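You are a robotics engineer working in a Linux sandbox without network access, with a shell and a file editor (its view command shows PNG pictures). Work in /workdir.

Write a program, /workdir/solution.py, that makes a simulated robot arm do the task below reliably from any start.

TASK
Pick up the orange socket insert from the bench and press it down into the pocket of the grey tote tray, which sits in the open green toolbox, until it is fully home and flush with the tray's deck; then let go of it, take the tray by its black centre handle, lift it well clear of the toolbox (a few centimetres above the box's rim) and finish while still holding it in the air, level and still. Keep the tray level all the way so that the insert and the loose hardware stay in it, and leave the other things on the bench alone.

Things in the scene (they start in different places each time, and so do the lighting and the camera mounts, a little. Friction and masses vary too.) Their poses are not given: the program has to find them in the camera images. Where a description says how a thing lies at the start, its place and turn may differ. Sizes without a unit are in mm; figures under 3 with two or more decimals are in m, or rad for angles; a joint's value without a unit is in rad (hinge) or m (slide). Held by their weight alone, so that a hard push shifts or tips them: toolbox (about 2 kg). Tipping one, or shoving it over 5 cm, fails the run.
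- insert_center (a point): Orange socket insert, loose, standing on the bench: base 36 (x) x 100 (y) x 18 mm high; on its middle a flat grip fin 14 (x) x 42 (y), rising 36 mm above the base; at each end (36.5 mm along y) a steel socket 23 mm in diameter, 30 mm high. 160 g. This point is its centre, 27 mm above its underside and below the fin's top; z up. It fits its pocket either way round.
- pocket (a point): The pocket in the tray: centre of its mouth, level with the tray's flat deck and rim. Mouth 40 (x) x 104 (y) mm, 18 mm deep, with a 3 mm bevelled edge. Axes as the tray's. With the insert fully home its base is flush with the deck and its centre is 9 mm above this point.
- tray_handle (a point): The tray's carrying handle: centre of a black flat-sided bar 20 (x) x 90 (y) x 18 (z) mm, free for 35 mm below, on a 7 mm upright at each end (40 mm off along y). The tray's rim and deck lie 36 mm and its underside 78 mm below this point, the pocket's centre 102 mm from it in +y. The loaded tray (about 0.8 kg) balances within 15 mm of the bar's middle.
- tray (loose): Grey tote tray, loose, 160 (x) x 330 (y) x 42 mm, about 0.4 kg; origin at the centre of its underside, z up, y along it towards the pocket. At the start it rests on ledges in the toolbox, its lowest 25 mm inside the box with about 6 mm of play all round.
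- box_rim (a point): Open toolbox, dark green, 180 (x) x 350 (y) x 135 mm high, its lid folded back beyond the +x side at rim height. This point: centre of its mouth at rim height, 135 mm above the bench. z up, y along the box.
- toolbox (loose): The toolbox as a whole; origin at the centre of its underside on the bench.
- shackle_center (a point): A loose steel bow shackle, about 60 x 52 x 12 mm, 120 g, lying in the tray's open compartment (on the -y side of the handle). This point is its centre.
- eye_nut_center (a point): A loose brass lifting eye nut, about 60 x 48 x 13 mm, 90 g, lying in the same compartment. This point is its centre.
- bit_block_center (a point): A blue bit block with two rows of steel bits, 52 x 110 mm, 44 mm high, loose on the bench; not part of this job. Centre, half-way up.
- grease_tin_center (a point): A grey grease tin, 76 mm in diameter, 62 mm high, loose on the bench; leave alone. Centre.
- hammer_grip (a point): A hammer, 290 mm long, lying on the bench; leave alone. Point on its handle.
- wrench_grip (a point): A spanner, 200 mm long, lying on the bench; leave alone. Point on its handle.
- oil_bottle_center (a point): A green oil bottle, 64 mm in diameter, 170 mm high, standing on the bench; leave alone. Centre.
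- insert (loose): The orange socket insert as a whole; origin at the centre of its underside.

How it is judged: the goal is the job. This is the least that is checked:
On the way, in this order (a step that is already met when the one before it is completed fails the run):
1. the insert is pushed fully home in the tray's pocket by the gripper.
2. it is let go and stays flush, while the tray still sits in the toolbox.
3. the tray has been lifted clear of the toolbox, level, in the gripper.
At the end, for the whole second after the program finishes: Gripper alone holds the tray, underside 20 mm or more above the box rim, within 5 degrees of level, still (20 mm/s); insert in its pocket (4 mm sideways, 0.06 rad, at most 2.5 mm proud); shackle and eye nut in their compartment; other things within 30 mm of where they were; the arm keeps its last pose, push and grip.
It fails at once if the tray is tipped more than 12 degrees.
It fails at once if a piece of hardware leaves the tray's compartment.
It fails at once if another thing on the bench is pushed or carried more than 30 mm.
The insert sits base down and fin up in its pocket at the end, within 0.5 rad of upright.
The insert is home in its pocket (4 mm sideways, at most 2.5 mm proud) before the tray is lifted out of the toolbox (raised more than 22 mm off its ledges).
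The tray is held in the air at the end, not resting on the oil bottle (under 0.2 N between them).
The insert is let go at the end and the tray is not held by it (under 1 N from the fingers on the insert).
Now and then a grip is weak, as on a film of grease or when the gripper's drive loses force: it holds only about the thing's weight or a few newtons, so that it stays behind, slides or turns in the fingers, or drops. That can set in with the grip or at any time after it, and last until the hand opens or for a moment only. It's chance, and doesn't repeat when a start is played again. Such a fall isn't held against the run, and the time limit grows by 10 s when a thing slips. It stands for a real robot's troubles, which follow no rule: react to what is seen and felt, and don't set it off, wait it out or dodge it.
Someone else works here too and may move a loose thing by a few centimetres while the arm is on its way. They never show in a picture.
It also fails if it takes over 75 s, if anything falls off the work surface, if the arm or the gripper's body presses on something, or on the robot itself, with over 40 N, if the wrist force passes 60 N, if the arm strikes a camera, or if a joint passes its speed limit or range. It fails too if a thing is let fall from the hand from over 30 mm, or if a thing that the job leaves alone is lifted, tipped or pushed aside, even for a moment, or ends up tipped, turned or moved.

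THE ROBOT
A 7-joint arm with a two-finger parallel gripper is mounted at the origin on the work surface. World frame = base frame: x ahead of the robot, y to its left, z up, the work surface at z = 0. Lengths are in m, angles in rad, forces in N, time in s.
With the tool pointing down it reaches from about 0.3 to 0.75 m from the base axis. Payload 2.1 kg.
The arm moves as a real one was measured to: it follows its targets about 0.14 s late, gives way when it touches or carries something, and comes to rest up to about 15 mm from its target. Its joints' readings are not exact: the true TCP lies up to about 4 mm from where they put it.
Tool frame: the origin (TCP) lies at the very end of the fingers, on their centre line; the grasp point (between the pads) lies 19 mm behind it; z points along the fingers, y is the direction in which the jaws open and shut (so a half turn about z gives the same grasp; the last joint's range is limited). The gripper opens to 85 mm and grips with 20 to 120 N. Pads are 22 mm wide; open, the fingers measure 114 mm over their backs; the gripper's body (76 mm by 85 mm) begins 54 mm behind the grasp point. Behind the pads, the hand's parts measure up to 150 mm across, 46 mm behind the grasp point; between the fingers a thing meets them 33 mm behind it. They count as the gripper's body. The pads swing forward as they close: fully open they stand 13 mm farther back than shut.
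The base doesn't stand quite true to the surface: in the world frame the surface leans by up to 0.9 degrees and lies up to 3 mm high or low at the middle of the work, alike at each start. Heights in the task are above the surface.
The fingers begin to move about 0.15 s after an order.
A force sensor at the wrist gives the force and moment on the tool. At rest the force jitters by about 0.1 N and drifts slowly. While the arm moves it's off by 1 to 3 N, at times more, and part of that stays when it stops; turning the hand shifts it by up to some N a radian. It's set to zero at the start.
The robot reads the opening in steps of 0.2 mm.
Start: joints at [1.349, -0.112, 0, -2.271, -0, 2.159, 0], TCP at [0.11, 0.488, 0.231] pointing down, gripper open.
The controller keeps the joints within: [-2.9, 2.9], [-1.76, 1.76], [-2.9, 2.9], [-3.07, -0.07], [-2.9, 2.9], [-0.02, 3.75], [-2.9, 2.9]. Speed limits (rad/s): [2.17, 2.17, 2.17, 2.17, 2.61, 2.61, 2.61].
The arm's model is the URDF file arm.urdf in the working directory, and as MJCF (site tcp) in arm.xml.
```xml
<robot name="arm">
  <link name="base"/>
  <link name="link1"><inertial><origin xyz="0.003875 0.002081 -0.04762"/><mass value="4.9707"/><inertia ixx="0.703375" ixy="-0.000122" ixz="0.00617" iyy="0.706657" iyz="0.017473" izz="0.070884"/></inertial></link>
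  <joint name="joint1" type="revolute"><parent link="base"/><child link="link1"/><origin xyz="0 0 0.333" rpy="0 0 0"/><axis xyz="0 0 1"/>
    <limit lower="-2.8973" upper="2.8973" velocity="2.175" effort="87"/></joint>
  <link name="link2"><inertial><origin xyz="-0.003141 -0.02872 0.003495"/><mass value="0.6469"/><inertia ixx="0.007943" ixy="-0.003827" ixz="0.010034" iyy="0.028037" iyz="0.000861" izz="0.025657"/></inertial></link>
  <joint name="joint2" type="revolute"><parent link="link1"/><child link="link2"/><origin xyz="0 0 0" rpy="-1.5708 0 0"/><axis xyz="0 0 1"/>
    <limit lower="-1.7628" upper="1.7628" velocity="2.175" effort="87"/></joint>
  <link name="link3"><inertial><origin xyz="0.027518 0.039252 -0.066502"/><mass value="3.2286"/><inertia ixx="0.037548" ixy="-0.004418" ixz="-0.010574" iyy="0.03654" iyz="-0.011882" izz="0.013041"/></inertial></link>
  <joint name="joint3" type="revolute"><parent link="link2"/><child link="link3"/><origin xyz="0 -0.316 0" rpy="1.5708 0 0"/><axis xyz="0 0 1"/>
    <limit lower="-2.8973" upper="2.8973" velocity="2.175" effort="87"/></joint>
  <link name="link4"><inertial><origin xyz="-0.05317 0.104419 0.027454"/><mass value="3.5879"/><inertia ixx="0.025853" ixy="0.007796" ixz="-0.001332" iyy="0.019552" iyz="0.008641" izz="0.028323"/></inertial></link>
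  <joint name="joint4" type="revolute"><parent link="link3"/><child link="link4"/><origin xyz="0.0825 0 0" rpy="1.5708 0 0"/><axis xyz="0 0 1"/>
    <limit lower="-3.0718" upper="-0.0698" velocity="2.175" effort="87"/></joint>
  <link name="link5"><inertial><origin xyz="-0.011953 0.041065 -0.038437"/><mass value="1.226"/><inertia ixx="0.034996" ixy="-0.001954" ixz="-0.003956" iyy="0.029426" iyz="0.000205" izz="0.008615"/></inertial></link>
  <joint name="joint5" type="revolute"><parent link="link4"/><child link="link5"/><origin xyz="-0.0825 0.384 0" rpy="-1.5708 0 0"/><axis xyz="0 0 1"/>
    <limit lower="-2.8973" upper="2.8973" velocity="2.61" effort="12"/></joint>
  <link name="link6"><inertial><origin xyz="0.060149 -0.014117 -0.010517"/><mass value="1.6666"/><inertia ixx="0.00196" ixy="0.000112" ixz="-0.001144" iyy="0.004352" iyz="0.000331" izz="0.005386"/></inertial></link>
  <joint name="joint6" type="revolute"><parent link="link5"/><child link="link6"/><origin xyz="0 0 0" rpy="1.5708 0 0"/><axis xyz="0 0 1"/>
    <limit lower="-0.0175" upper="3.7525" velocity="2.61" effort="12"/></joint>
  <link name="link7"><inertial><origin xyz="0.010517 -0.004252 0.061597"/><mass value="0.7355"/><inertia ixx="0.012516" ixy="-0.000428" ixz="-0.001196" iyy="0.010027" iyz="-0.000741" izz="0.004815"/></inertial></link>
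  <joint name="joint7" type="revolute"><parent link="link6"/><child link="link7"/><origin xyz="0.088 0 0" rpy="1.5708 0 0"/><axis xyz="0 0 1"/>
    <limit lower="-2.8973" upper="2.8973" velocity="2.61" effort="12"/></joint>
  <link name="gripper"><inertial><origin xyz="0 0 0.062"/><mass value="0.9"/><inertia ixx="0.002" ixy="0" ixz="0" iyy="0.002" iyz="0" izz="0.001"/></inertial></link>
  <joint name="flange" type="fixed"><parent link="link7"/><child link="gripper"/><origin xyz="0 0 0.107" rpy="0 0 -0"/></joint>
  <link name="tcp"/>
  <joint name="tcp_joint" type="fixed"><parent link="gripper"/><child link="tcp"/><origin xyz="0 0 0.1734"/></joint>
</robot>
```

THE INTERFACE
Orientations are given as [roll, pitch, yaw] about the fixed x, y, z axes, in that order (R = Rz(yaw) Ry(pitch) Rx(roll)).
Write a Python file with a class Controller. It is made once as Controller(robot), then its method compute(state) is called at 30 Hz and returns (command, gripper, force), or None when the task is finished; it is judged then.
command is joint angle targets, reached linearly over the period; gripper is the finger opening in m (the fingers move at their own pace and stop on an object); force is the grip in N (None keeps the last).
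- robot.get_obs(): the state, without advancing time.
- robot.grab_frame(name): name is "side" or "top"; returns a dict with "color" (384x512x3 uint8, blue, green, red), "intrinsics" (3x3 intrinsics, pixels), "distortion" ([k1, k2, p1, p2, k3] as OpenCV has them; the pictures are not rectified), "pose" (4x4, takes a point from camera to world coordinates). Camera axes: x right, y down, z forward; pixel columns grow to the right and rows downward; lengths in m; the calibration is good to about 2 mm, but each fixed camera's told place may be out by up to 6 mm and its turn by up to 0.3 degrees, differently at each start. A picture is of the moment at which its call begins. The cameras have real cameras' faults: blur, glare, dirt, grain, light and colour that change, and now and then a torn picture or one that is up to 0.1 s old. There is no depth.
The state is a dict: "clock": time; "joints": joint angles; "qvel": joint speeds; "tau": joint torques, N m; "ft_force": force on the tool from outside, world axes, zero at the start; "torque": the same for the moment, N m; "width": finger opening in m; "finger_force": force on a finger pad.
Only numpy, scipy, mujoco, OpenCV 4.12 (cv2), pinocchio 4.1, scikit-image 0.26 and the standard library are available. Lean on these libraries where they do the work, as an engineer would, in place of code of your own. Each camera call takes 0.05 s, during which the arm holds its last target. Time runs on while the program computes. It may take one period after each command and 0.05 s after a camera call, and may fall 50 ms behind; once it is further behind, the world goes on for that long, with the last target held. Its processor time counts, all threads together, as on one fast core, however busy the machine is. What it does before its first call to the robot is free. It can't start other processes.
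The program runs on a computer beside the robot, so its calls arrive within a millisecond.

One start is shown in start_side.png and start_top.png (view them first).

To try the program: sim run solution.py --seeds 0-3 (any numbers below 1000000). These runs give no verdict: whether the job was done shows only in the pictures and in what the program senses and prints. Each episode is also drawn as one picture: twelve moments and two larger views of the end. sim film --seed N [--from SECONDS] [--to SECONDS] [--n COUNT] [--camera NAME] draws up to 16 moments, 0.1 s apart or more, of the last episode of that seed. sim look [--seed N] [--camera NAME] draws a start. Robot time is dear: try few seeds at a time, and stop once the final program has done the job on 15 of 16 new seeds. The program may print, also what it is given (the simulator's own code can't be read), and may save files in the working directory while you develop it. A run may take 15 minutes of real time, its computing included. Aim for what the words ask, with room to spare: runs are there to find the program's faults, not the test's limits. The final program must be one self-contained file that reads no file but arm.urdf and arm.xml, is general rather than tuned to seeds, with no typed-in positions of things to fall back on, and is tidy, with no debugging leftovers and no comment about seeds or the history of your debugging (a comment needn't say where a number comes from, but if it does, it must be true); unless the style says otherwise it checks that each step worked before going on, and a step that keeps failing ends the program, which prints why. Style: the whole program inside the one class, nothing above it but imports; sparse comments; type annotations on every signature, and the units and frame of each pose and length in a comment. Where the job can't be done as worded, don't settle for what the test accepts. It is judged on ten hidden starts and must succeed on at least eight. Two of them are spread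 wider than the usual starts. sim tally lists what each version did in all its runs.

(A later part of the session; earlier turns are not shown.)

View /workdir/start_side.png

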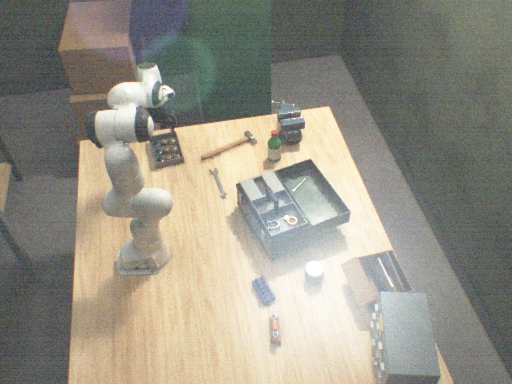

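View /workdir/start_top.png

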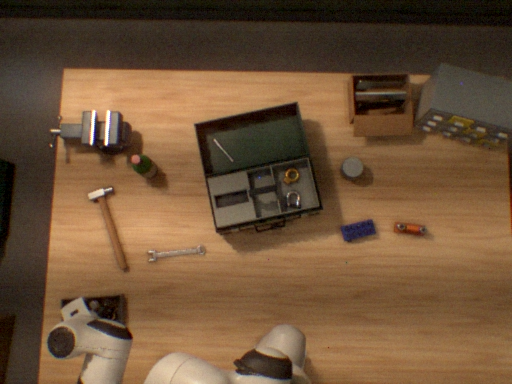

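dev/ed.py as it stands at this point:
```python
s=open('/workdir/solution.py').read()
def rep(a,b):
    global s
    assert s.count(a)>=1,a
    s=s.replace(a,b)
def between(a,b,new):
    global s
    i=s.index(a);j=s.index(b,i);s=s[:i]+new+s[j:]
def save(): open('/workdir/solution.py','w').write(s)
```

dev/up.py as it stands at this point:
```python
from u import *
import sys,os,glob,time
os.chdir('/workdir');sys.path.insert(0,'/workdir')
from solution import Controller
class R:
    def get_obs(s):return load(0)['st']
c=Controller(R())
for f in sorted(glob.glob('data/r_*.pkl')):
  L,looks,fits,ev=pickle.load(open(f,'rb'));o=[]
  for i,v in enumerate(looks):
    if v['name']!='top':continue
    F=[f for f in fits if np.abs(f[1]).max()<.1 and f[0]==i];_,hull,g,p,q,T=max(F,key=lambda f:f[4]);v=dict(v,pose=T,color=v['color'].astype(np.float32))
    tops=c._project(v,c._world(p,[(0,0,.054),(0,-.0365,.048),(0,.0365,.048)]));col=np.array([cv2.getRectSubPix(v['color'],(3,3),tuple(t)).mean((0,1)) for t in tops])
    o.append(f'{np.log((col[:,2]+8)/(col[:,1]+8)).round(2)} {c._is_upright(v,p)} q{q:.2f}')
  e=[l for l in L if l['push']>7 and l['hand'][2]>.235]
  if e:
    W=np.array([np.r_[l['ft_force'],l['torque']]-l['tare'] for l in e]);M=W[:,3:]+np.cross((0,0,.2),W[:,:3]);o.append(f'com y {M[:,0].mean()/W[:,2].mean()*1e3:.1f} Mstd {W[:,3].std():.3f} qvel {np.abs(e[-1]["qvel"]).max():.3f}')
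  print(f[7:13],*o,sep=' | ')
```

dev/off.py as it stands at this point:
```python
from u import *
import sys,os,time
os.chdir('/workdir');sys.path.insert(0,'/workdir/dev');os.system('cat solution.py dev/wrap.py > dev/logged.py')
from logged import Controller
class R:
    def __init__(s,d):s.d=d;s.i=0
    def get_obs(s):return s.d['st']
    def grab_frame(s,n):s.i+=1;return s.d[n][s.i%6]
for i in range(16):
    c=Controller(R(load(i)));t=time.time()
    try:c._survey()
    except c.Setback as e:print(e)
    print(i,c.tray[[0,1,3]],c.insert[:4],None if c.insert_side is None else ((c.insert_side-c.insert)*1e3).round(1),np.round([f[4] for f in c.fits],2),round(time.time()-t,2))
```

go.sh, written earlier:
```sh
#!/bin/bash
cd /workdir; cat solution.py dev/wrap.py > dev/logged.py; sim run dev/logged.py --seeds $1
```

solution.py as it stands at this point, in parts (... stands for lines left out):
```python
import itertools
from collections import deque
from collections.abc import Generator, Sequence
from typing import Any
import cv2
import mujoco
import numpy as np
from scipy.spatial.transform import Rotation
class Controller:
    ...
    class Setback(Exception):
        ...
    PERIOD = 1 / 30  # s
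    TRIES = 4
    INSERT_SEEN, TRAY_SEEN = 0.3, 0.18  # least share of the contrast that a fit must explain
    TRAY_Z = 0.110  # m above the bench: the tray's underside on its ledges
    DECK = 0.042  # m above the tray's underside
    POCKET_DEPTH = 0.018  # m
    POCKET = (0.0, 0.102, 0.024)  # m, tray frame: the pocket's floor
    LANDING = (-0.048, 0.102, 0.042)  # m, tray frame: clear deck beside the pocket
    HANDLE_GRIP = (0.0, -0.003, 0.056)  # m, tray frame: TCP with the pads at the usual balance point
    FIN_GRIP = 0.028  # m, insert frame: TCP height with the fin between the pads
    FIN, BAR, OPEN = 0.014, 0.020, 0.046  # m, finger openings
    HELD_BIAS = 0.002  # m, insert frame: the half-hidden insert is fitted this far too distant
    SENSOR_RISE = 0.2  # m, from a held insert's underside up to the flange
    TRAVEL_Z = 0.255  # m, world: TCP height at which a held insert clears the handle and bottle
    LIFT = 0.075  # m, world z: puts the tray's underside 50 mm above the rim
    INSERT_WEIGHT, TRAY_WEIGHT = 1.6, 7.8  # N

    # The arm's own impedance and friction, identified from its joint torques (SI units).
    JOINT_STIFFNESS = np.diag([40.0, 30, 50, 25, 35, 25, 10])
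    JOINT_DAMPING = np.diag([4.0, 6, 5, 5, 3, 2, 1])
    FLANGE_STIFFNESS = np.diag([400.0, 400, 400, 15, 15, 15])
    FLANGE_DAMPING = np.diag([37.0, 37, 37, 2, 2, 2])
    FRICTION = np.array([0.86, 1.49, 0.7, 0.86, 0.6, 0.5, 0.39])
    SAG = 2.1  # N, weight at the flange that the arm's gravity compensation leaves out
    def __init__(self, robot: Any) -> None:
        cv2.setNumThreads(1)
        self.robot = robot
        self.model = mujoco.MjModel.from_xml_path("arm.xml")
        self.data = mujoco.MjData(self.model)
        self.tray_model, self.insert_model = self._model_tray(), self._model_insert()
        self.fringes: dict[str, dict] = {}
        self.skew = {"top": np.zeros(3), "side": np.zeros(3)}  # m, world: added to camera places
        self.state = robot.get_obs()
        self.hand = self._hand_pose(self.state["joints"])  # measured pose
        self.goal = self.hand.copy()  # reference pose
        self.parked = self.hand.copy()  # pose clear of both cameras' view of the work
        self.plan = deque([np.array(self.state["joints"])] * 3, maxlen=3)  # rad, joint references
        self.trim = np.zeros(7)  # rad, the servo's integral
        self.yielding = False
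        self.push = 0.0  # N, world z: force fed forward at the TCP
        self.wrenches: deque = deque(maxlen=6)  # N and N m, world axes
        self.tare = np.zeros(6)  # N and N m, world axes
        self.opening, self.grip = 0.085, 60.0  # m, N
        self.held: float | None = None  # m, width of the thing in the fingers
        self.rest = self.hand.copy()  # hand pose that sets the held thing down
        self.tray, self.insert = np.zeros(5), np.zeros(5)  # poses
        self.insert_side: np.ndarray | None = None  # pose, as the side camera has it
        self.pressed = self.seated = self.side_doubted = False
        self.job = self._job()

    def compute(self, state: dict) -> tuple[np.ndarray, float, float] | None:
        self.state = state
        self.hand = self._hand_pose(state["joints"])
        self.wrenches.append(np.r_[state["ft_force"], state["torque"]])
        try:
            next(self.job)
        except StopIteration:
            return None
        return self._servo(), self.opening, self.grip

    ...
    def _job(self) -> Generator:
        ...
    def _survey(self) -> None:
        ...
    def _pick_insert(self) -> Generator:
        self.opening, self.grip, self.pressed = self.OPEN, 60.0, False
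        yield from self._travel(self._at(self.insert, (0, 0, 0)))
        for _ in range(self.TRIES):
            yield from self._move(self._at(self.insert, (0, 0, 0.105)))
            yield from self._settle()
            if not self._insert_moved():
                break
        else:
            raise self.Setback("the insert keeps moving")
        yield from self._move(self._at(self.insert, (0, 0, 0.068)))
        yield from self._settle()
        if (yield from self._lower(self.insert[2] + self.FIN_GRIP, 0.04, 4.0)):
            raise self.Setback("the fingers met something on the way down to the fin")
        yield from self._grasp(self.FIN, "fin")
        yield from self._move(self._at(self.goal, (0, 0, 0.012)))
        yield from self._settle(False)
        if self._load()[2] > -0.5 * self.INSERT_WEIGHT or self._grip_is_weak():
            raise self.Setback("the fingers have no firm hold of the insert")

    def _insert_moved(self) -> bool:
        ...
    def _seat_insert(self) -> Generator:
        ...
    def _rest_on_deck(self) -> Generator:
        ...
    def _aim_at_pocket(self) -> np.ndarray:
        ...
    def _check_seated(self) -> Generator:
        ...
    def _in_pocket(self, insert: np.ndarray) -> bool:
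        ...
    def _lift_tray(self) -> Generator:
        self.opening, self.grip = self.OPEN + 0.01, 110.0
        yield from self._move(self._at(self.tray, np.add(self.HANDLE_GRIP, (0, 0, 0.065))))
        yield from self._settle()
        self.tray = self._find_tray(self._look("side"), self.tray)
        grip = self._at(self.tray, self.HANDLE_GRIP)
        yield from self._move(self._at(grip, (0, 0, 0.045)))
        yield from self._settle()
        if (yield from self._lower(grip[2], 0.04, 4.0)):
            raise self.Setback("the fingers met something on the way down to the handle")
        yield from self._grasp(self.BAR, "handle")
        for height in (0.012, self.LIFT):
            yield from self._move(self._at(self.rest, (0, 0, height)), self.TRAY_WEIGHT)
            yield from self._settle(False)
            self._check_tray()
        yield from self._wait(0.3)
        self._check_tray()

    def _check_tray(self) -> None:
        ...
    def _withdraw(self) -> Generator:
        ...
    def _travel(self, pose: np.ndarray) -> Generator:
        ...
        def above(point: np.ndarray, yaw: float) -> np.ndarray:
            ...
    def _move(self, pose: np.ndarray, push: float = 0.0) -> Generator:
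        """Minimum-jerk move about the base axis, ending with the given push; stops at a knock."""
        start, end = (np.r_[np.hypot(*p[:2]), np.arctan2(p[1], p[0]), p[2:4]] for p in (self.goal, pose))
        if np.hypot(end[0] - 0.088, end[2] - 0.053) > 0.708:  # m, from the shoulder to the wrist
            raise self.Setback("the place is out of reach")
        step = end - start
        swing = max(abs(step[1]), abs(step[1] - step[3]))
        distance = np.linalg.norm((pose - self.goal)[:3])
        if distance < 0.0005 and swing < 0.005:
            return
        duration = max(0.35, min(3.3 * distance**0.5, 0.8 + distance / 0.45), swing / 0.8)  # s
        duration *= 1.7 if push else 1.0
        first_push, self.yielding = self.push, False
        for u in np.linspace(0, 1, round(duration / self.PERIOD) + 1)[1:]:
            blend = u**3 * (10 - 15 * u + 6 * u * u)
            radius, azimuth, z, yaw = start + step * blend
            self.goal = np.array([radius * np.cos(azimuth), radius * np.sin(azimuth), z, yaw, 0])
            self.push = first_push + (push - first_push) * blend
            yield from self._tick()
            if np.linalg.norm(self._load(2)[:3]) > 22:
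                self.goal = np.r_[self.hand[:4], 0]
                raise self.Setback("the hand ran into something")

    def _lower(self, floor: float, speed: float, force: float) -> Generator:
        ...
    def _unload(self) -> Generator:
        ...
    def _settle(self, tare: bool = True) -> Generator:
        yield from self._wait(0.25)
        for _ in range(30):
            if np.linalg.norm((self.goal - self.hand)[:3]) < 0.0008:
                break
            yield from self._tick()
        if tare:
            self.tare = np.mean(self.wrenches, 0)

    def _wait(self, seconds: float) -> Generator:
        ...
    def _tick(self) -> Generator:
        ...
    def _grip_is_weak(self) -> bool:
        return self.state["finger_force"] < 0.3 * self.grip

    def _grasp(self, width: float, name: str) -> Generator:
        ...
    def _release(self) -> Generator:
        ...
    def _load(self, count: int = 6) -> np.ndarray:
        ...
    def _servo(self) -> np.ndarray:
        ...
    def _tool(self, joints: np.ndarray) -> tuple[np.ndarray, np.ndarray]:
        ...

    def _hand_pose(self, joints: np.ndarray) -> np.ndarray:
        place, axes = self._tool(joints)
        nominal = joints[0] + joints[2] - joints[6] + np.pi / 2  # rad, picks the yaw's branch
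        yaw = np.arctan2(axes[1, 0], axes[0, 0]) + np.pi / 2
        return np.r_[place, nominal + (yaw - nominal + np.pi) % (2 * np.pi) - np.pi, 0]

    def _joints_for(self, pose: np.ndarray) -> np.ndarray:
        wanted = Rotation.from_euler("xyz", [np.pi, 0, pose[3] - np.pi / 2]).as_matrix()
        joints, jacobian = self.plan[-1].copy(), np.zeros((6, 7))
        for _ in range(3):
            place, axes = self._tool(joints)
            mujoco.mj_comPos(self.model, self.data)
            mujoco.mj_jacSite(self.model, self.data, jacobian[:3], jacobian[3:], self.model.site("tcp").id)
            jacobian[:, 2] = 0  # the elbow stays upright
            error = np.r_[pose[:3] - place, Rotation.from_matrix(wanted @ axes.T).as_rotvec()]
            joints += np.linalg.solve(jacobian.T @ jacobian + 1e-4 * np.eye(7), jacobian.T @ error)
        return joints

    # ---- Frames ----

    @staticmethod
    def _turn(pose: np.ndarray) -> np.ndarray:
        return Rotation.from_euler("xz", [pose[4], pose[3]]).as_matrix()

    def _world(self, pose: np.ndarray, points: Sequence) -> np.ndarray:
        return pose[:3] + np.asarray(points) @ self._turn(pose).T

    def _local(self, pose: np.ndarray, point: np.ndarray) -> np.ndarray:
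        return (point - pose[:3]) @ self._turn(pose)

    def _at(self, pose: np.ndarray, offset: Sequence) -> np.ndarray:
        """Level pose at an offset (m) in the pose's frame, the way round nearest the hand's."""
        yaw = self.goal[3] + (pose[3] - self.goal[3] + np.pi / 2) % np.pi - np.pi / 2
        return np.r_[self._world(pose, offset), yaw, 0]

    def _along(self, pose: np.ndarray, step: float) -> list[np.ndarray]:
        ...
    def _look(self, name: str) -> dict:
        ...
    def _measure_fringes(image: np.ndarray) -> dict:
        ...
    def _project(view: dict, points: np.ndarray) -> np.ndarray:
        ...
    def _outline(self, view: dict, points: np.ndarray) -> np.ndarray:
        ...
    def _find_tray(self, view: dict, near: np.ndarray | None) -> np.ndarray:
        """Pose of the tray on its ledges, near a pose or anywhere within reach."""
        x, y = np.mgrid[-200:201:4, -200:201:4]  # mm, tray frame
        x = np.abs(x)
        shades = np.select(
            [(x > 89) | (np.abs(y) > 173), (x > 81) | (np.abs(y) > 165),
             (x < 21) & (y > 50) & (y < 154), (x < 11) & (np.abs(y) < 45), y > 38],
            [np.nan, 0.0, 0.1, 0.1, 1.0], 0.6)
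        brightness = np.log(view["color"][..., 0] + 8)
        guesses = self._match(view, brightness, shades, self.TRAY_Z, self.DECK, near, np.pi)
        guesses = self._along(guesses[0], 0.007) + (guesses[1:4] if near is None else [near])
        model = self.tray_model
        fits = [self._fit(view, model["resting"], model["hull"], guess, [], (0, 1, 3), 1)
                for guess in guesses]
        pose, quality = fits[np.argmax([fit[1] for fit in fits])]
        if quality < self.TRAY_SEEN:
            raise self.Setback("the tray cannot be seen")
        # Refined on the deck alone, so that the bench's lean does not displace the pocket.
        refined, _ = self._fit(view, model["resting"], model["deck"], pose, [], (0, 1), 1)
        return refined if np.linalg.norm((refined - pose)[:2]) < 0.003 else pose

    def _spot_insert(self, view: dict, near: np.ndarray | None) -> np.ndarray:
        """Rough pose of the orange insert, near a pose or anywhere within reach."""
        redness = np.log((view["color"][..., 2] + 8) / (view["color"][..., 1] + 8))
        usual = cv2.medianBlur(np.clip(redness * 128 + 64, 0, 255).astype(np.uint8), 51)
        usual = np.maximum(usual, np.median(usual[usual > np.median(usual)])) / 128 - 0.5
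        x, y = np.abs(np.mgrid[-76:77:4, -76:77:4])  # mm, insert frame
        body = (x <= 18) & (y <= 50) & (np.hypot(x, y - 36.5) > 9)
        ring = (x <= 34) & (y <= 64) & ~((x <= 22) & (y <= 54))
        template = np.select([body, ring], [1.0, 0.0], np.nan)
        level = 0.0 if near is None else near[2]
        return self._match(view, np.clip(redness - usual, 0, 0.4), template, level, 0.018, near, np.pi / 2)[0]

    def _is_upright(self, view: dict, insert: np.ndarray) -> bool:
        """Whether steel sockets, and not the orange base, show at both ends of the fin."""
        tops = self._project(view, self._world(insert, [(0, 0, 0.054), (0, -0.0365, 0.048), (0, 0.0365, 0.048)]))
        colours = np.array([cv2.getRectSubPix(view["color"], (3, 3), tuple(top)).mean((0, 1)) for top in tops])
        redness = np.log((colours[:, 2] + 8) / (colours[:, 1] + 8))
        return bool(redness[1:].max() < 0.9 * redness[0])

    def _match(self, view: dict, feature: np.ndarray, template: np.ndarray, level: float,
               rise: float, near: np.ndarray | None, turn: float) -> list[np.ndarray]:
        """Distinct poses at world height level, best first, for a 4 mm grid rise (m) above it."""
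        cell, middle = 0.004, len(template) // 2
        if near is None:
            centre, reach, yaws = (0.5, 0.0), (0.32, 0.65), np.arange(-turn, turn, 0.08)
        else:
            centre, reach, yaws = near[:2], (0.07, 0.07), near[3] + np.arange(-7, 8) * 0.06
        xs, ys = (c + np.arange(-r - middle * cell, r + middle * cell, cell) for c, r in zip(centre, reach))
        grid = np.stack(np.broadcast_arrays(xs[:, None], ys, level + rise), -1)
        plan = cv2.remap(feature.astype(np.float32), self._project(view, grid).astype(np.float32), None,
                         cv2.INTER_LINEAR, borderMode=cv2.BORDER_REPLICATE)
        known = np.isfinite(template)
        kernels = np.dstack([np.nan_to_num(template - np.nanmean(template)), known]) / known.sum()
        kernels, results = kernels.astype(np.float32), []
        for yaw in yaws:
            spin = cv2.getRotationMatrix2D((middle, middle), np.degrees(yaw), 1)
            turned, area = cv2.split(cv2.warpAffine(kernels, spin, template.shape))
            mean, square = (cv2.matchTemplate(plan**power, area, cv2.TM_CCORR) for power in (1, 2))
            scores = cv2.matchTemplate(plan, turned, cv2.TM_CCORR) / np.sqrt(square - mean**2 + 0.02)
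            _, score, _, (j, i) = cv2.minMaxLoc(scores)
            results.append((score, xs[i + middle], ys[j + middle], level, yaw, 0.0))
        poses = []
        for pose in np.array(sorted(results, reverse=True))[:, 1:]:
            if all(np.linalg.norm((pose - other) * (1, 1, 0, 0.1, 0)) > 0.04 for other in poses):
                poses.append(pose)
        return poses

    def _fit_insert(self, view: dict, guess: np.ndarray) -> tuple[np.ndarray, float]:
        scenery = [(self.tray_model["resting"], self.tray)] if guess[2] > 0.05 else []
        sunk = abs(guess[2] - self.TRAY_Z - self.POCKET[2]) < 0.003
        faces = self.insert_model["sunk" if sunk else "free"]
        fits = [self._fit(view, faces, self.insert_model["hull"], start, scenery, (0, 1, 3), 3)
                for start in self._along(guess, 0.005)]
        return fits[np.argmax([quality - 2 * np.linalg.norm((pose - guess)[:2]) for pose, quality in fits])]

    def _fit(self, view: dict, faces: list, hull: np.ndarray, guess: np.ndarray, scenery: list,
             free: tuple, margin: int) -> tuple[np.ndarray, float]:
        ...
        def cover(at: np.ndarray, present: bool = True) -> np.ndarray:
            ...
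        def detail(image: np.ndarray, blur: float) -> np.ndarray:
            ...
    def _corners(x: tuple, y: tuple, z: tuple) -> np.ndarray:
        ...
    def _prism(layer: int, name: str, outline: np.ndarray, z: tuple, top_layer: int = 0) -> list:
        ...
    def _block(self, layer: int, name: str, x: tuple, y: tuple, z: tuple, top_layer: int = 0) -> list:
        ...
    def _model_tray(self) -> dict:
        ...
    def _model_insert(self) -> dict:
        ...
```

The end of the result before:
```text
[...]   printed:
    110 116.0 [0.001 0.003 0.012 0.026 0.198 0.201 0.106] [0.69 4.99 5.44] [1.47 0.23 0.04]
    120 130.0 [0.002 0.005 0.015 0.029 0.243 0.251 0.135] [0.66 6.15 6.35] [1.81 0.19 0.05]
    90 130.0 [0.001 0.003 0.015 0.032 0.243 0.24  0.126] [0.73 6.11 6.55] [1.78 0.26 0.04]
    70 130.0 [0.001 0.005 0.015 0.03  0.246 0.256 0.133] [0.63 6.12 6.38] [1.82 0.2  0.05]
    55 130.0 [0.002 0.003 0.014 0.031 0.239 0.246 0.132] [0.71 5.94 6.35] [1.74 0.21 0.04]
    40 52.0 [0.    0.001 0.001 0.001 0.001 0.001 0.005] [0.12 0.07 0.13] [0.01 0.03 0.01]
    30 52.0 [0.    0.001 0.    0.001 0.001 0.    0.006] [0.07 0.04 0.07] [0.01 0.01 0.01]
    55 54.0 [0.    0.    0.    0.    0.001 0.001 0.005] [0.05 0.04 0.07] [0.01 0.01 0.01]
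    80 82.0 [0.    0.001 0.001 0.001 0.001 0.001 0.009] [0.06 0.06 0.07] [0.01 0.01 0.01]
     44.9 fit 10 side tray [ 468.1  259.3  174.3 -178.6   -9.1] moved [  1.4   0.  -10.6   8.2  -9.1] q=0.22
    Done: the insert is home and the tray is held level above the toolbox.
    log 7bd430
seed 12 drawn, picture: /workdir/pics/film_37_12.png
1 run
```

```bash
cd /workdir/dev; python - <<'E'
from ed import *
rep("        self.opening, self.grip = 0.085, 60.0  # m, N\n","        self.opening = 0.085  # m\n")
rep("self.opening, self.grip, self.pressed = self.OPEN, 60.0, False","self.opening, self.pressed = self.OPEN, False")
rep("self.opening, self.grip = self.OPEN + 0.01, 110.0","self.opening = self.OPEN + 0.01  # m")
rep("self.opening, self.grip\n","self.opening, self.GRIP\n")
rep("0.3 * self.grip","0.5 * self.GRIP")
rep("    INSERT_WEIGHT,","    GRIP = 50.0  # N; a much harder grip makes the tray chatter and creep in the pads\n    INSERT_WEIGHT,")
rep("        self.tare = np.zeros(6)  # N and N m, world axes\n","        self.tare, self.tare_yaw = np.zeros(6), self.hand[3]  # the wrench at rest, and where taken\n")
rep("self.tare = np.mean(self.wrenches, 0)","self.tare, self.tare_yaw = np.mean(self.wrenches, 0), self.hand[3]")
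rep("[:3]) > 22:","[:3]) > 20 + 5 * abs(yaw - self.tare_yaw):")
save()
E
sed -n 1,440p ../solution.py
```

```text
import itertools
from collections import deque
from collections.abc import Generator, Sequence
from typing import Any

import cv2
import mujoco
import numpy as np
from scipy.spatial.transform import Rotation


class Controller:
    """Seats the socket insert in the tote tray, then lifts the tray out of the toolbox.

    Unless a comment says otherwise, lengths are in m, angles in rad and forces in N, and points
    and poses are in the world frame. A pose is [x, y, z, yaw, tilt], tilt being about its own
    x axis. A thing's pose is that of the centre of its underside. The hand's pose is that of the
    TCP, fingers down, with the jaws closing along the pose's x axis.
    """

    class Setback(Exception):
        """A step did not work, but may be tried again."""

    PERIOD = 1 / 30  # s
    TRIES = 4
    INSERT_SEEN, TRAY_SEEN = 0.3, 0.18  # least share of the contrast that a fit must explain

    TRAY_Z = 0.110  # m above the bench: the tray's underside on its ledges
    DECK = 0.042  # m above the tray's underside
    POCKET_DEPTH = 0.018  # m
    POCKET = (0.0, 0.102, 0.024)  # m, tray frame: the pocket's floor
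    LANDING = (-0.048, 0.102, 0.042)  # m, tray frame: clear deck beside the pocket
    HANDLE_GRIP = (0.0, -0.003, 0.056)  # m, tray frame: TCP with the pads at the usual balance point
    FIN_GRIP = 0.028  # m, insert frame: TCP height with the fin between the pads
    FIN, BAR, OPEN = 0.014, 0.020, 0.046  # m, finger openings
    HELD_BIAS = 0.002  # m, insert frame: the half-hidden insert is fitted this far too distant
    SENSOR_RISE = 0.2  # m, from a held insert's underside up to the flange
    TRAVEL_Z = 0.255  # m, world: TCP height at which a held insert clears the handle and bottle
    LIFT = 0.075  # m, world z: puts the tray's underside 50 mm above the rim
    GRIP = 50.0  # N; a much harder grip makes the tray chatter and creep in the pads
    INSERT_WEIGHT, TRAY_WEIGHT = 1.6, 7.8  # N

    # The arm's own impedance and friction, identified from its joint torques (SI units).
    JOINT_STIFFNESS = np.diag([40.0, 30, 50, 25, 35, 25, 10])
    JOINT_DAMPING = np.diag([4.0, 6, 5, 5, 3, 2, 1])
    FLANGE_STIFFNESS = np.diag([400.0, 400, 400, 15, 15, 15])
    FLANGE_DAMPING = np.diag([37.0, 37, 37, 2, 2, 2])
    FRICTION = np.array([0.86, 1.49, 0.7, 0.86, 0.6, 0.5, 0.39])
    SAG = 2.1  # N, weight at the flange that the arm's gravity compensation leaves out

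    def __init__(self, robot: Any) -> None:
        cv2.setNumThreads(1)
        self.robot = robot
        self.model = mujoco.MjModel.from_xml_path("arm.xml")
        self.data = mujoco.MjData(self.model)
        self.tray_model, self.insert_model = self._model_tray(), self._model_insert()
        self.fringes: dict[str, dict] = {}
        self.skew = {"top": np.zeros(3), "side": np.zeros(3)}  # m, world: added to camera places
        self.state = robot.get_obs()
        self.hand = self._hand_pose(self.state["joints"])  # measured pose
        self.goal = self.hand.copy()  # reference pose
        self.parked = self.hand.copy()  # pose clear of both cameras' view of the work
        self.plan = deque([np.array(self.state["joints"])] * 3, maxlen=3)  # rad, joint references
        self.trim = np.zeros(7)  # rad, the servo's integral
        self.yielding = False
        self.push = 0.0  # N, world z: force fed forward at the TCP
        self.wrenches: deque = deque(maxlen=6)  # N and N m, world axes
        self.tare, self.tare_yaw = np.zeros(6), self.hand[3]  # the wrench at rest, and where taken
        self.opening = 0.085  # m
        self.held: float | None = None  # m, width of the thing in the fingers
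        self.rest = self.hand.copy()  # hand pose that sets the held thing down
        self.tray, self.insert = np.zeros(5), np.zeros(5)  # poses
        self.insert_side: np.ndarray | None = None  # pose, as the side camera has it
        self.pressed = self.seated = self.side_doubted = False
        self.job = self._job()

    def compute(self, state: dict) -> tuple[np.ndarray, float, float] | None:
        self.state = state
        self.hand = self._hand_pose(state["joints"])
        self.wrenches.append(np.r_[state["ft_force"], state["torque"]])
        try:
            next(self.job)
        except StopIteration:
            return None
        return self._servo(), self.opening, self.GRIP

    # ---- The job ----

    def _job(self) -> Generator:
        failures = {"seat the insert": 0, "lift the tray": 0}
        while True:
            try:
                if any(failures.values()):
                    yield from self._withdraw()
                if not self.seated:
                    self._survey()
                    if not (self.pressed and self._in_pocket(self.insert)):
                        yield from self._pick_insert()
                        yield from self._seat_insert()
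                        yield from self._check_seated()
                else:
                    yield from self._check_seated()
                self.seated = True
                yield from self._lift_tray()
                print("Done: the insert is home and the tray is held level above the toolbox.")
                return
            except self.Setback as setback:
                step = "lift the tray" if self.seated else "seat the insert"
                failures[step] += 1
                if failures[step] == self.TRIES:
                    print(f"Giving up: could not {step} in {self.TRIES} tries: {setback}.")
                    return
                print(f"Trying again at {self.state['clock']:.1f} s: {setback}.")

    def _survey(self) -> None:
        """Find the tray and the insert in both cameras, with the arm parked."""
        top, side = self._look("top"), self._look("side")
        tray_top = self._find_tray(top, None)
        tray_side = self._find_tray(side, tray_top)
        # The cameras' places are known only roughly: make them agree on the tray.
        self.tray = tray_top + (tray_side - tray_top) * (0.45, 0.3, 0, 0.3, 0)
        for name, view, seen in (("top", top, tray_top), ("side", side, tray_side)):
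            shift = (self.tray - seen)[:3]
            self.skew[name] += shift
            view["pose"][:3, 3] += shift

        spotted = self._spot_insert(top, None)
        eye, levels = top["pose"][:3, 3], [0.0]  # m, world z the insert may stand at
        x, y, _ = self._local(self.tray, eye + (spotted[:3] - eye) * (1 - self.TRAY_Z / eye[2]))
        if -0.09 < x < 0.27 and abs(y) < 0.175:
            levels = [self.TRAY_Z + z for z in (-0.012, 0.003, self.POCKET[2], self.DECK)]
        best = -np.inf
        for level in levels:
            guess = np.r_[(eye + (spotted[:3] - eye) * (1 - level / eye[2]))[:2], level, spotted[3:]]
            above, quality = self._fit_insert(top, guess)
            beside, side_quality = self._fit_insert(side, above)
            apart = np.linalg.norm((above - beside)[:2])
            score = quality + side_quality - 20 * apart
            if score > best and quality > self.INSERT_SEEN and self._is_upright(top, above):
                best = score
                agreed = side_quality > self.INSERT_SEEN and apart < 0.012
                self.insert = above + (beside - above) * (0.45, 0.3, 0, 0.4, 0) * agreed
                self.insert_side = beside if agreed else None
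        if best == -np.inf:
            raise self.Setback("the insert is out of sight or has fallen over")

    def _pick_insert(self) -> Generator:
        self.opening, self.pressed = self.OPEN, False
        yield from self._travel(self._at(self.insert, (0, 0, 0)))
        for _ in range(self.TRIES):
            yield from self._move(self._at(self.insert, (0, 0, 0.105)))
            yield from self._settle()
            if not self._insert_moved():
                break
        else:
            raise self.Setback("the insert keeps moving")
        yield from self._move(self._at(self.insert, (0, 0, 0.068)))
        yield from self._settle()
        if (yield from self._lower(self.insert[2] + self.FIN_GRIP, 0.04, 4.0)):
            raise self.Setback("the fingers met something on the way down to the fin")
        yield from self._grasp(self.FIN, "fin")
        yield from self._move(self._at(self.goal, (0, 0, 0.012)))
        yield from self._settle(False)
        if self._load()[2] > -0.5 * self.INSERT_WEIGHT or self._grip_is_weak():
            raise self.Setback("the fingers have no firm hold of the insert")

    def _insert_moved(self) -> bool:
        if self.insert_side is None:
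            return False
        side = self._look("side")
        fits = [self._fit_insert(side, guess) for guess in (self.insert_side, self._spot_insert(side, self.insert_side))]
        seen, quality = fits[int(fits[1][1] > fits[0][1] + 0.03)]
        if quality < self.INSERT_SEEN:
            if self.side_doubted:
                return False
            self.side_doubted = True
            raise self.Setback("the insert is no longer where it was")
        change = seen - self.insert_side
        if np.linalg.norm(change[:2]) < 0.003 and abs(change[3]) < 0.06:
            return False
        self.insert, self.insert_side = self.insert + change, seen
        return True

    def _seat_insert(self) -> Generator:
        # Resting the insert on the deck gives the deck's height and puts the insert and the
        # pocket in one plane, where one picture gives their offset free of calibration errors.
        yield from self._rest_on_deck()
        deck = self.hand[2]  # m, world: TCP height with the insert on the deck
        target = self._aim_at_pocket()
        target[2] = deck + 0.007
        for _ in range(6):
            yield from self._unload()
            yield from self._move(np.r_[self.goal[:2], target[2], self.goal[3:]])
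            yield from self._move(target)
            yield from self._settle()
            yield from self._lower(deck - 0.04, 0.02, 8.0)
            if deck - self.hand[2] > 0.003:
                yield from self._lower(deck - 0.04, 0.02, 20.0)
            yield from self._wait(0.25)
            if deck - self.hand[2] > self.POCKET_DEPTH - 0.001:
                self.pressed = True
                yield from self._release()
                return
            # It has caught on the rim: the moment about its underside tells where.
            load, axes = self._load(), self._turn(self.hand)
            moment = (load[3:] + np.cross((0, 0, self.SENSOR_RISE), load[:3])) @ axes
            contact = np.array([-moment[1], moment[0]]) / max(load[2], 4.0)  # m, insert frame
            target[:3] -= axes[:, :2] @ np.clip(0.12 * contact, (-0.002, -0.0045), (0.002, 0.0045))
        raise self.Setback("the insert will not go home")

    def _rest_on_deck(self) -> Generator:
        landing = np.add(self.LANDING, (0, 0, self.FIN_GRIP))  # m, tray frame: TCP
        yield from self._travel(self._at(self.tray, landing))
        self.rest = self._at(self.tray, landing)
        yield from self._settle()
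        self.tray = self._find_tray(self._look("side"), self.tray)
        self.rest = self._at(self.tray, landing)
        yield from self._move(self._at(self.rest, (0, 0, 0.03)))
        yield from self._settle()
        if not (yield from self._lower(self.rest[2] - 0.022, 0.025, 4.0)):
            raise self.Setback("the insert did not meet the deck")
        yield from self._wait(0.15)
        if not -0.003 < self.hand[2] - self.rest[2] < 0.008 or self._grip_is_weak():
            print("The insert has shifted in the fingers: taking it afresh on the deck.")
            yield from self._release()
            yield from self._move(self._at(self.rest, (0, 0, 0.004)))
            yield from self._settle()
            yield from self._grasp(self.FIN, "fin")
        self.rest = self.hand.copy()

    def _aim_at_pocket(self) -> np.ndarray:
        """Hand pose that puts the insert, now held on the deck, over the pocket."""
        side = self._look("side")
        tray = self._find_tray(side, self.tray)
        if np.linalg.norm((tray - self.tray)[:2]) > 0.003:  # else the earlier, clearer view stands
            self.tray = tray
        guess = np.r_[self.hand[:2], self.TRAY_Z + self.DECK, self.hand[3], 0]
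        # The insert's near end is in front of the fingers, so it is not hidden by them.
        towards = np.sign(self._local(guess, side["pose"][:3, 3])[1])
        near_end = self._world(guess, self._corners((-12, 12), (25 * towards, 50 * towards), (0, 48)))
        cv2.fillConvexPoly(side["clear"], self._outline(side, near_end), 1)
        seen, quality = self._fit_insert(side, guess)
        if quality < self.INSERT_SEEN:
            raise self.Setback("the insert cannot be seen upright in the fingers")
        target = self._at(self.tray, self.POCKET)
        target[:2] += (self.hand - seen)[:2] - towards * self.HELD_BIAS * self._turn(guess)[:2, 1]
        # The jaws centre the fin, so any offset across them is the cameras' error.
        across = self._turn(self.hand)[:, 0]
        correction = across * (across @ (self.hand - seen)[:3])
        for place in (*self.skew.values(), self.tray[:3]):
            place += correction
        return target

    def _check_seated(self) -> Generator:
        yield from self._travel(self._at(self.tray, self.POCKET))
        yield from self._settle()
        self.seated, side = False, self._look("side")
        self.tray = self._find_tray(side, self.tray)
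        seen, quality = self._fit_insert(side, self._at(self.tray, self.POCKET))
        if quality < self.INSERT_SEEN or not self._in_pocket(seen):
            raise self.Setback("the insert is not seen sitting in the pocket")

    def _in_pocket(self, insert: np.ndarray) -> bool:
        x, y, z = self._local(self.tray, insert[:3]) - self.POCKET  # m, tray frame
        return bool(abs(x) < 0.005 and -0.008 < y < 0.005 and abs(z) < 0.003)  # one standing proud looks further off

    def _lift_tray(self) -> Generator:
        self.opening = self.OPEN + 0.01  # m
        yield from self._move(self._at(self.tray, np.add(self.HANDLE_GRIP, (0, 0, 0.065))))
        yield from self._settle()
        self.tray = self._find_tray(self._look("side"), self.tray)
        grip = self._at(self.tray, self.HANDLE_GRIP)
        yield from self._move(self._at(grip, (0, 0, 0.045)))
        yield from self._settle()
        if (yield from self._lower(grip[2], 0.04, 4.0)):
            raise self.Setback("the fingers met something on the way down to the handle")
        yield from self._grasp(self.BAR, "handle")
        for height in (0.012, self.LIFT):
            yield from self._move(self._at(self.rest, (0, 0, height)), self.TRAY_WEIGHT)
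            yield from self._settle(False)
            self._check_tray()
        yield from self._wait(0.3)
        self._check_tray()

    def _check_tray(self) -> None:
        """Check that the tray hangs from the hand, level and without having slid."""
        if self._load()[2] > -0.6 * self.TRAY_WEIGHT:
            raise self.Setback("the hand is not bearing the tray's weight")
        expected = self.tray + np.r_[(self.hand - self.rest)[:3], 0, 0]
        model = self.tray_model
        seen, quality = self._fit(self._look("side"), model["tray"], model["hull"], expected,
                                  [(model["box"], self.tray)], (0, 2, 3, 4), 1)
        if quality < 0.1 or expected[2] - seen[2] > 0.011 or abs(seen[4]) > 0.05:
            raise self.Setback("the tray has slid or turned in the fingers")

    def _withdraw(self) -> Generator:
        """Set down what is held, let go, and clear the cameras' view if the insert is not home."""
        held, self.held = self.held, None
        if held:
            if np.linalg.norm((self.goal - self.rest)[:2]) > 0.005:
                height = max(self.goal[2], self.rest[2] + 0.008)  # m, world
                yield from self._move(np.r_[self.goal[:2], height, self.goal[3:]], self.push)
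                yield from self._move(np.r_[self.rest[:2], height, self.rest[3:]], self.push)
            if self.goal[2] > self.rest[2] + 0.03:
                yield from self._move(self._at(self.rest, (0, 0, 0.02)), self.push)
            yield from self._lower(self.rest[2] - 0.003, 0.03, 4.0)
        yield from self._release()
        if not self.seated:
            yield from self._travel(self.parked)
            yield from self._settle()

    # ---- Motion ----

    def _travel(self, pose: np.ndarray) -> Generator:
        """Go over everything to above the pose, with the last joint well within its range."""
        def above(point: np.ndarray, yaw: float) -> np.ndarray:
            return np.r_[point[:2] * min(1.0, 0.75 / np.hypot(*point[:2])), self.TRAVEL_Z, yaw, 0]

        if self.goal[2] < self.TRAVEL_Z - 0.03:
            yield from self._move(above(self.goal, self.goal[3]))
        wrist = np.arctan2(pose[1], pose[0]) - pose[3] + np.pi / 2  # rad, last joint
        options = [k * np.pi for k in range(-3, 4) if abs(wrist - k * np.pi) < 2.65]
        yaw = pose[3] + options[np.argmin(np.abs(wrist - np.array(options) - self.plan[-1][6]))]
        yield from self._move(above(pose, yaw))

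    def _move(self, pose: np.ndarray, push: float = 0.0) -> Generator:
        """Minimum-jerk move about the base axis, ending with the given push; stops at a knock."""
        start, end = (np.r_[np.hypot(*p[:2]), np.arctan2(p[1], p[0]), p[2:4]] for p in (self.goal, pose))
        if np.hypot(end[0] - 0.088, end[2] - 0.053) > 0.708:  # m, from the shoulder to the wrist
            raise self.Setback("the place is out of reach")
        step = end - start
        swing = max(abs(step[1]), abs(step[1] - step[3]))
        distance = np.linalg.norm((pose - self.goal)[:3])
        if distance < 0.0005 and swing < 0.005:
            return
        duration = max(0.35, min(3.3 * distance**0.5, 0.8 + distance / 0.45), swing / 0.8)  # s
        duration *= 1.7 if push else 1.0
        first_push, self.yielding = self.push, False
        for u in np.linspace(0, 1, round(duration / self.PERIOD) + 1)[1:]:
            blend = u**3 * (10 - 15 * u + 6 * u * u)
            radius, azimuth, z, yaw = start + step * blend
            self.goal = np.array([radius * np.cos(azimuth), radius * np.sin(azimuth), z, yaw, 0])
            self.push = first_push + (push - first_push) * blend
            yield from self._tick()
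            if np.linalg.norm(self._load(2)[:3]) > 20 + 5 * abs(yaw - self.tare_yaw):
                self.goal = np.r_[self.hand[:4], 0]
                raise self.Setback("the hand ran into something")

    def _lower(self, floor: float, speed: float, force: float) -> Generator:
        """Go down at a speed in m/s to the world height floor; True if the force is met first."""
        while self._load(2)[2] < force:
            self.yielding = self.yielding or self._load(2)[2] > 2.5
            if self.hand[2] < floor + 0.001 and self.goal[2] <= floor:
                return False
            if self.yielding and self.hand[2] - self.goal[2] > 0.002:
                self.push -= 25 * self.PERIOD
            elif self.goal[2] > floor:
                self.goal[2] = max(floor, self.goal[2] - speed * self.PERIOD)
            else:
                self.yielding = False
            if self.push < -50:
                raise self.Setback("the arm is blocked")
            yield from self._tick()
        self.yielding = True
        return True

    def _unload(self) -> Generator:
        self.goal = np.r_[self.hand[:4], 0]
        self.plan.extend([self._joints_for(self.goal)] * 3)
        for self.push in np.linspace(self.push, 0, 6):
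            yield from self._tick()

    def _settle(self, tare: bool = True) -> Generator:
        yield from self._wait(0.25)
        for _ in range(30):
            if np.linalg.norm((self.goal - self.hand)[:3]) < 0.0008:
                break
            yield from self._tick()
        if tare:
            self.tare, self.tare_yaw = np.mean(self.wrenches, 0), self.hand[3]

    def _wait(self, seconds: float) -> Generator:
        for _ in range(round(seconds / self.PERIOD)):
            yield from self._tick()

    def _tick(self) -> Generator:
        yield
        if self.held and self.state["width"] < self.held - 0.005:
            self.held = None
            raise self.Setback("the load slipped out of the fingers")
        if self.held == self.BAR and self._grip_is_weak():
            raise self.Setback("the grip on the handle has gone weak")

    def _grip_is_weak(self) -> bool:
        return self.state["finger_force"] < 0.5 * self.GRIP

    def _grasp(self, width: float, name: str) -> Generator:
        """Close on a part of the given width in m."""
        yield from self._wait(0.2)
        self.opening, self.yielding = 0.0, True
        yield from self._wait(0.8)
        if abs(self.state["width"] - width) > 0.004:
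            raise self.Setback(f"the fingers closed to {self.state['width'] * 1000:.0f} mm, not on the {name}")
        self.held, self.rest = width, self.hand.copy()
        yield from self._unload()

    def _release(self) -> Generator:
        self.held = None
        yield from self._unload()
        self.opening = self.OPEN
        yield from self._wait(0.55)

    def _load(self, count: int = 6) -> np.ndarray:
        """Force and moment on the tool (N and N m, world axes) over the last readings."""
        return np.mean(list(self.wrenches)[-count:], 0) - self.tare

    def _servo(self) -> np.ndarray:
        """Joint targets that make the soft, sticky arm follow the reference pose."""
        self.plan.append(self._joints_for(self.goal))
        older, old, new = self.plan
        speed, accel = (new - old) / self.PERIOD, (new - 2 * old + older) / self.PERIOD**2
        error = (older + old) / 2 - self.state["joints"]
        if not self.yielding:
            self.trim = np.clip(self.trim + 2.0 * self.PERIOD * error, -0.06, 0.06)
        self.data.qpos[:] = self.state["joints"]
        mujoco.mj_fwdPosition(self.model, self.data)
        flange, torque = np.zeros((6, 7)), np.zeros(7)
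        mujoco.mj_jacBody(self.model, self.data, flange[:3], flange[3:], self.model.body("gripper").id)
        mujoco.mj_mulM(self.model, self.data, torque, np.clip(accel, -4, 4))
        torque += (self.JOINT_DAMPING + flange.T @ self.FLANGE_DAMPING @ flange) @ speed
        torque += 0.9 * self.FRICTION * np.tanh(speed / 0.01 + error / 0.0012)
        torque += flange[2] * (self.SAG + self.push)
        stiffness = self.JOINT_STIFFNESS + flange.T @ self.FLANGE_STIFFNESS @ flange
        command = new + self.trim + error + np.linalg.solve(stiffness, torque)
        return np.clip(command, self.model.jnt_range[:, 0] + 0.03, self.model.jnt_range[:, 1] - 0.03)

    def _tool(self, joints: np.ndarray) -> tuple[np.ndarray, np.ndarray]:
        """The TCP's place (m) and axes in the world frame."""
        self.data.qpos[:] = joints
        mujoco.mj_kinematics(self.model, self.data)
```

```bash
cd /workdir/dev; python - <<'E'
from ed import *
between("    def _seat_insert(","    def _rest_on_deck",'''    def _seat_insert(self) -> Generator:
        # Resting the insert on the deck gives the deck's height and puts the insert and the
        # pocket in one plane, where one picture gives their offset free of calibration errors.
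        for _ in range(2):
            yield from self._rest_on_deck()
            self.pressed = yield from self._press_home(self._aim_at_pocket())
            if self.pressed:
                yield from self._release()
                return
            yield from self._unload()
        raise self.Setback("the insert will not go home")

    def _press_home(self, target: np.ndarray) -> Generator:
        """Take the insert from the deck to the hand pose target (m, world); True once it is home."""
        deck = self.hand[2]  # m, world: TCP height with the insert on the deck
        target[2] = deck + 0.007
        for _ in range(self.TRIES):
            yield from self._unload()
            yield from self._move(np.r_[self.goal[:2], target[2], self.goal[3:]])
            yield from self._move(target)
            yield from self._settle()
            yield from self._lower(deck - 0.04, 0.02, 8.0)
            if deck - self.hand[2] > 0.003:
                yield from self._lower(deck - 0.04, 0.02, 20.0)
            yield from self._wait(0.25)
            depth = deck - self.hand[2]  # m below the deck
            if depth > 0.006:
                return bool(depth > self.POCKET_DEPTH - 0.001)
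            # It has caught on the rim: the moment about its underside tells where.
            load, axes = self._load(), self._turn(self.hand)
            moment = (load[3:] + np.cross((0, 0, self.SENSOR_RISE), load[:3])) @ axes
            contact = np.array([-moment[1], moment[0]]) / max(load[2], 4.0)  # m, insert frame
            target[:3] -= axes[:, :2] @ np.clip(0.12 * contact, (-0.002, -0.0045), (0.002, 0.0045))
        return False

''')
rep('''        return bool(abs(x) < 0.005 and -0.008 < y < 0.005 and abs(z) < 0.003)  # one standing proud looks further off
''','''        # From the side, an insert that stands proud seems to lie further along +y.
        return bool(abs(x) < 0.005 and -0.008 < y < 0.005 and abs(z) < 0.003)
''')
rep('''        fits = [self._fit_insert(side, guess) for guess in (self.insert_side, self._spot_insert(side, self.insert_side))]
''','''        guesses = self.insert_side, self._spot_insert(side, self.insert_side)  # m, world
        fits = [self._fit_insert(side, guess) for guess in guesses]
''')
rep("np.median(usual[usual > np.median(usual)])","np.percentile(usual, 75)")
between("        tops = self._project(view","    def _match(",'''        # m, insert frame: both sockets' tops, the fin's top and the base on either side of it
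        spots = [(0, -0.0365, 0.048), (0, 0.0365, 0.048), (0, 0, 0.054), (-0.013, 0, 0.018), (0.013, 0, 0.018)]
        pixels = self._project(view, self._world(insert, spots))
        colours = np.array([cv2.getRectSubPix(view["color"], (3, 3), tuple(at)).mean((0, 1)) for at in pixels])
        redness = np.log((colours[:, 2] + 8) / (colours[:, 1] + 8))
        return bool(redness[:2].mean() < 0.85 * redness[2:].max())

''')
between("        guesses = self._along(guesses[0]","        pose, quality = fits[",'''        model, fits = self.tray_model, []
        for rough in guesses[:4 if near is None else 1]:
            starts = self._along(rough, 0.007) + ([] if near is None else [near])  # m, world
            fits += [self._fit(view, model["resting"], model["hull"], at, [], (0, 1, 3), 1) for at in starts]
            if max(fit[1] for fit in fits) > 0.3:
                break
''')
rep('''    POCKET_DEPTH = 0.018  # m
''','''    POCKET_DEPTH = 0.018  # m below the deck
''')
rep("  # measured pose","  # m, world: measured pose")
rep("  # reference pose","  # m, world: reference pose")
rep("  # pose clear of","  # m, world: pose clear of")
rep("  # hand pose that sets","  # m, world: hand pose that sets")
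rep("np.zeros(5)  # poses","np.zeros(5)  # m, world: poses")
rep("  # pose, as the side","  # m, world: pose as the side")
rep("# the wrench at rest, and where taken","# wrench at rest; rad, world: yaw it was taken at")
rep("        tray_top = self._find_tray(top, None)\n        tray_side = self._find_tray(side, tray_top)\n","        tray_top = self._find_tray(top, None)  # m, world\n        tray_side = self._find_tray(side, tray_top)  # m, world\n")
rep("        spotted = self._spot_insert(top, None)\n","        spotted = self._spot_insert(top, None)  # m, world\n")
rep('''        if -0.09 < x < 0.27 and abs(y) < 0.175:
''','''        if -0.09 < x < 0.27 and abs(y) < 0.175:  # m, tray frame: dropped in the lid or the tray
''')
rep("        change = seen - self.insert_side\n","        change = seen - self.insert_side  # m, world\n")
rep("        grip = self._at(self.tray, self.HANDLE_GRIP)\n","        grip = self._at(self.tray, self.HANDLE_GRIP)  # m, world\n")
rep("self.LIFT):\n","self.LIFT):  # m above the ledges\n")
rep("(self.hand - self.rest)[:3], 0, 0]\n","(self.hand - self.rest)[:3], 0, 0]  # m, world\n")
rep("self.hand[3], 0]\n        # The insert's near","self.hand[3], 0]  # m, world\n        # The insert's near")
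rep("        target = self._at(self.tray, self.POCKET)\n","        target = self._at(self.tray, self.POCKET)  # m, world\n")
rep("(self.hand - seen)[:3])\n","(self.hand - seen)[:3])  # m, world\n")
rep('"""Go over everything to above the pose, with','"""Go over everything to above a pose (m, world), with')
rep('"""Minimum-jerk move about the base axis, ending with the given push; stops at a knock."""','"""Minimum-jerk move to a pose (m, world), ending with a push (N); stops at a knock."""')
rep("to the world height floor; True if the force is met first.","to the height floor (m, world); True if the force (N) is met first.")
rep("        cell, middle = 0.004, len(template) // 2\n        if near is None:\n","        cell, middle = 0.004, len(template) // 2\n        if near is None:  # m, world: the area searched is all that the arm can reach\n")
rep('''    def _world(self, pose: np.ndarray, points: Sequence) -> np.ndarray:
''','''    def _world(self, pose: np.ndarray, points: Sequence) -> np.ndarray:
        """Points (m) from the pose's frame to the world's."""
''')
rep('''    def _local(self, pose: np.ndarray, point: np.ndarray) -> np.ndarray:
''','''    def _local(self, pose: np.ndarray, point: np.ndarray) -> np.ndarray:
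        """A point (m) from the world's frame to the pose's."""
''')
rep('''    def _joints_for(self, pose: np.ndarray) -> np.ndarray:
''','''    def _joints_for(self, pose: np.ndarray) -> np.ndarray:
        """Joint angles (rad) for a hand pose (m, world) close to the last one."""
''')
rep('''guess: np.ndarray) -> tuple[np.ndarray, float]:
        scenery''','''guess: np.ndarray) -> tuple[np.ndarray, float]:
        """The insert's pose (m, world) at the guess's height, and the quality of the fit."""
        scenery''')
rep("Pose of the tray on its ledges","Pose (m, world) of the tray on its ledges")
rep("Rough pose of the orange","Rough pose (m, world) of the orange")
rep('''        for self.push in np.linspace(self.push, 0, 6):
''','''        for push in np.linspace(self.push, 0, 6):
            self.push = push
''')
rep("the area searched is all that the arm can reach","search the bench in front of the arm")
rep("near a pose or anywhere within reach","near a pose or anywhere in front of the arm")
save()
E
awk 'length>120{print FILENAME": "FNR": "length}' ../solution.py; python up.py | cut -c1-150 | grep -c False; python up.py | grep False;  OMP_NUM_THREADS=1 python off.py | grep -v '^ ' | cut -c1-90;  ./go.sh 100-103
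```

```text
1
90d7d4 | [0.33 0.09 0.11] True q0.54 | [0.49 0.49 0.5 ] False q0.46 | [0.5  0.49 0.51] False q0.46 | [0.46 0.46 0.47] False q0.43
0 [ 0.5785  0.1814 -0.2505] [ 0.6082 -0.3001  0.     -0.1811] [-0.4 -3.2  0.   4.5  0. ] [
1 [0.4783 0.0588 0.2655] [ 0.4894 -0.331   0.     -0.1039] [-0.3 -2.1  0.  -1.5  0. ] [0.2
2 [ 0.5823  0.1426 -0.2747] [ 0.4527 -0.3921  0.     -0.0356] [  0.9  -2.6   0.  -15.9   0
3 [0.567  0.0187 0.0427] [ 0.5667 -0.2526  0.     -0.4459] [0.  0.6 0.  5.4 0. ] [0.25 0.2
4 [ 0.5358  0.0751 -0.2625] [ 0.4745 -0.3572  0.     -0.1186] [ 1.8 -3.6  0.  10.4  0. ] [
5 [ 0.5186  0.2092 -0.2964] [ 0.5747 -0.1314  0.     -0.4182] [ 1.5 -3.2  0.  22.7  0. ] [
6 [ 0.6092  0.1588 -0.0775] [ 0.4903 -0.2887  0.     -0.3209] [-0.8 -1.3  0.  -2.3  0. ] [
7 [ 0.5882  0.0433 -0.1601] [ 0.4919 -0.3261  0.      0.5236] [-0.4 -1.   0.  -9.7  0. ] [
8 [ 0.6393  0.0172 -0.0395] [ 0.5006 -0.3836  0.      0.1187] [ 0.8  0.6  0.  -0.3  0. ] [
9 [0.6346 0.1701 0.0558] [ 0.5739 -0.4232  0.     -0.0108] [ 2.2 -4.3  0.   0.9  0. ] [0.2
10 [ 0.6515  0.0945 -0.2116] [ 0.6273 -0.3324  0.      0.1359] [ 0.7 -5.2  0.   5.3  0. ] 
11 [ 0.599   0.1284 -0.2862] [ 0.4186 -0.2936  0.      0.0994] [-1.  -3.   0.   2.4  0. ] 
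12 [ 0.462   0.2636 -0.1984] [ 0.4447 -0.1411  0.     -0.2401] [ 2.2 -0.8  0.   5.   0. ] 
13 [ 0.5058  0.1636 -0.1503] [ 0.5441 -0.2378  0.      0.063 ] [-0.4 -2.1  0.  -0.7  0. ] 
14 [0.4878 0.0468 0.0753] [ 0.4217 -0.3707  0.     -0.4446] [ 0.1 -0.2  0.  -9.8  0. ] [0.
15 [0.504  0.1338 0.103 ] [ 0.3677 -0.2768  0.     -0.6057] [ -0.    0.    0.  -13.5   0. 
seed 100: ran (33.39 s, 2.56 s of it while the program computed)
  peaks (forces smoothed over 0.04 s; joint_speed as a share of its limit): {'wrist_N': 19.62, 'joint_speed': 0.61}
  printed:
    Done: the insert is home and the tray is held level above the toolbox.
    log dc6b40
seed 101: ran (35.35 s, 3.42 s of it while the program computed)
  peaks (forces smoothed over 0.04 s; joint_speed as a share of its limit): {'wrist_N': 20.46, 'joint_speed': 0.57}
  printed:
    Done: the insert is home and the tray is held level above the toolbox.
    log 7be4e4
seed 102: ran (36.87 s, 2.98 s of it while the program computed)
  peaks (forces smoothed over 0.04 s; joint_speed as a share of its limit): {'wrist_N': 22.33, 'joint_speed': 0.52}; upsets: ['insert was moved 26 mm at 5.0 s']
  printed:
    Done: the insert is home and the tray is held level above the toolbox.
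    log 9faf55
seed 103: ran (36.89 s, 3.74 s of it while the program computed)
  peaks (forces smoothed over 0.04 s; joint_speed as a share of its limit): {'wrist_N': 19.76, 'joint_speed': 0.59}; upsets: ['insert was moved 18 mm at 5.3 s']
  printed:
    Done: the insert is home and the tray is held level above the toolbox.
    log 6b1fc3
seed 100 drawn, picture: /workdir/pics/film_41_100.png
seed 101 drawn, picture: /workdir/pics/film_41_101.png
seed 102 drawn, picture: /workdir/pics/film_41_102.png
seed 103 drawn, picture: /workdir/pics/film_41_103.png
4 run
```

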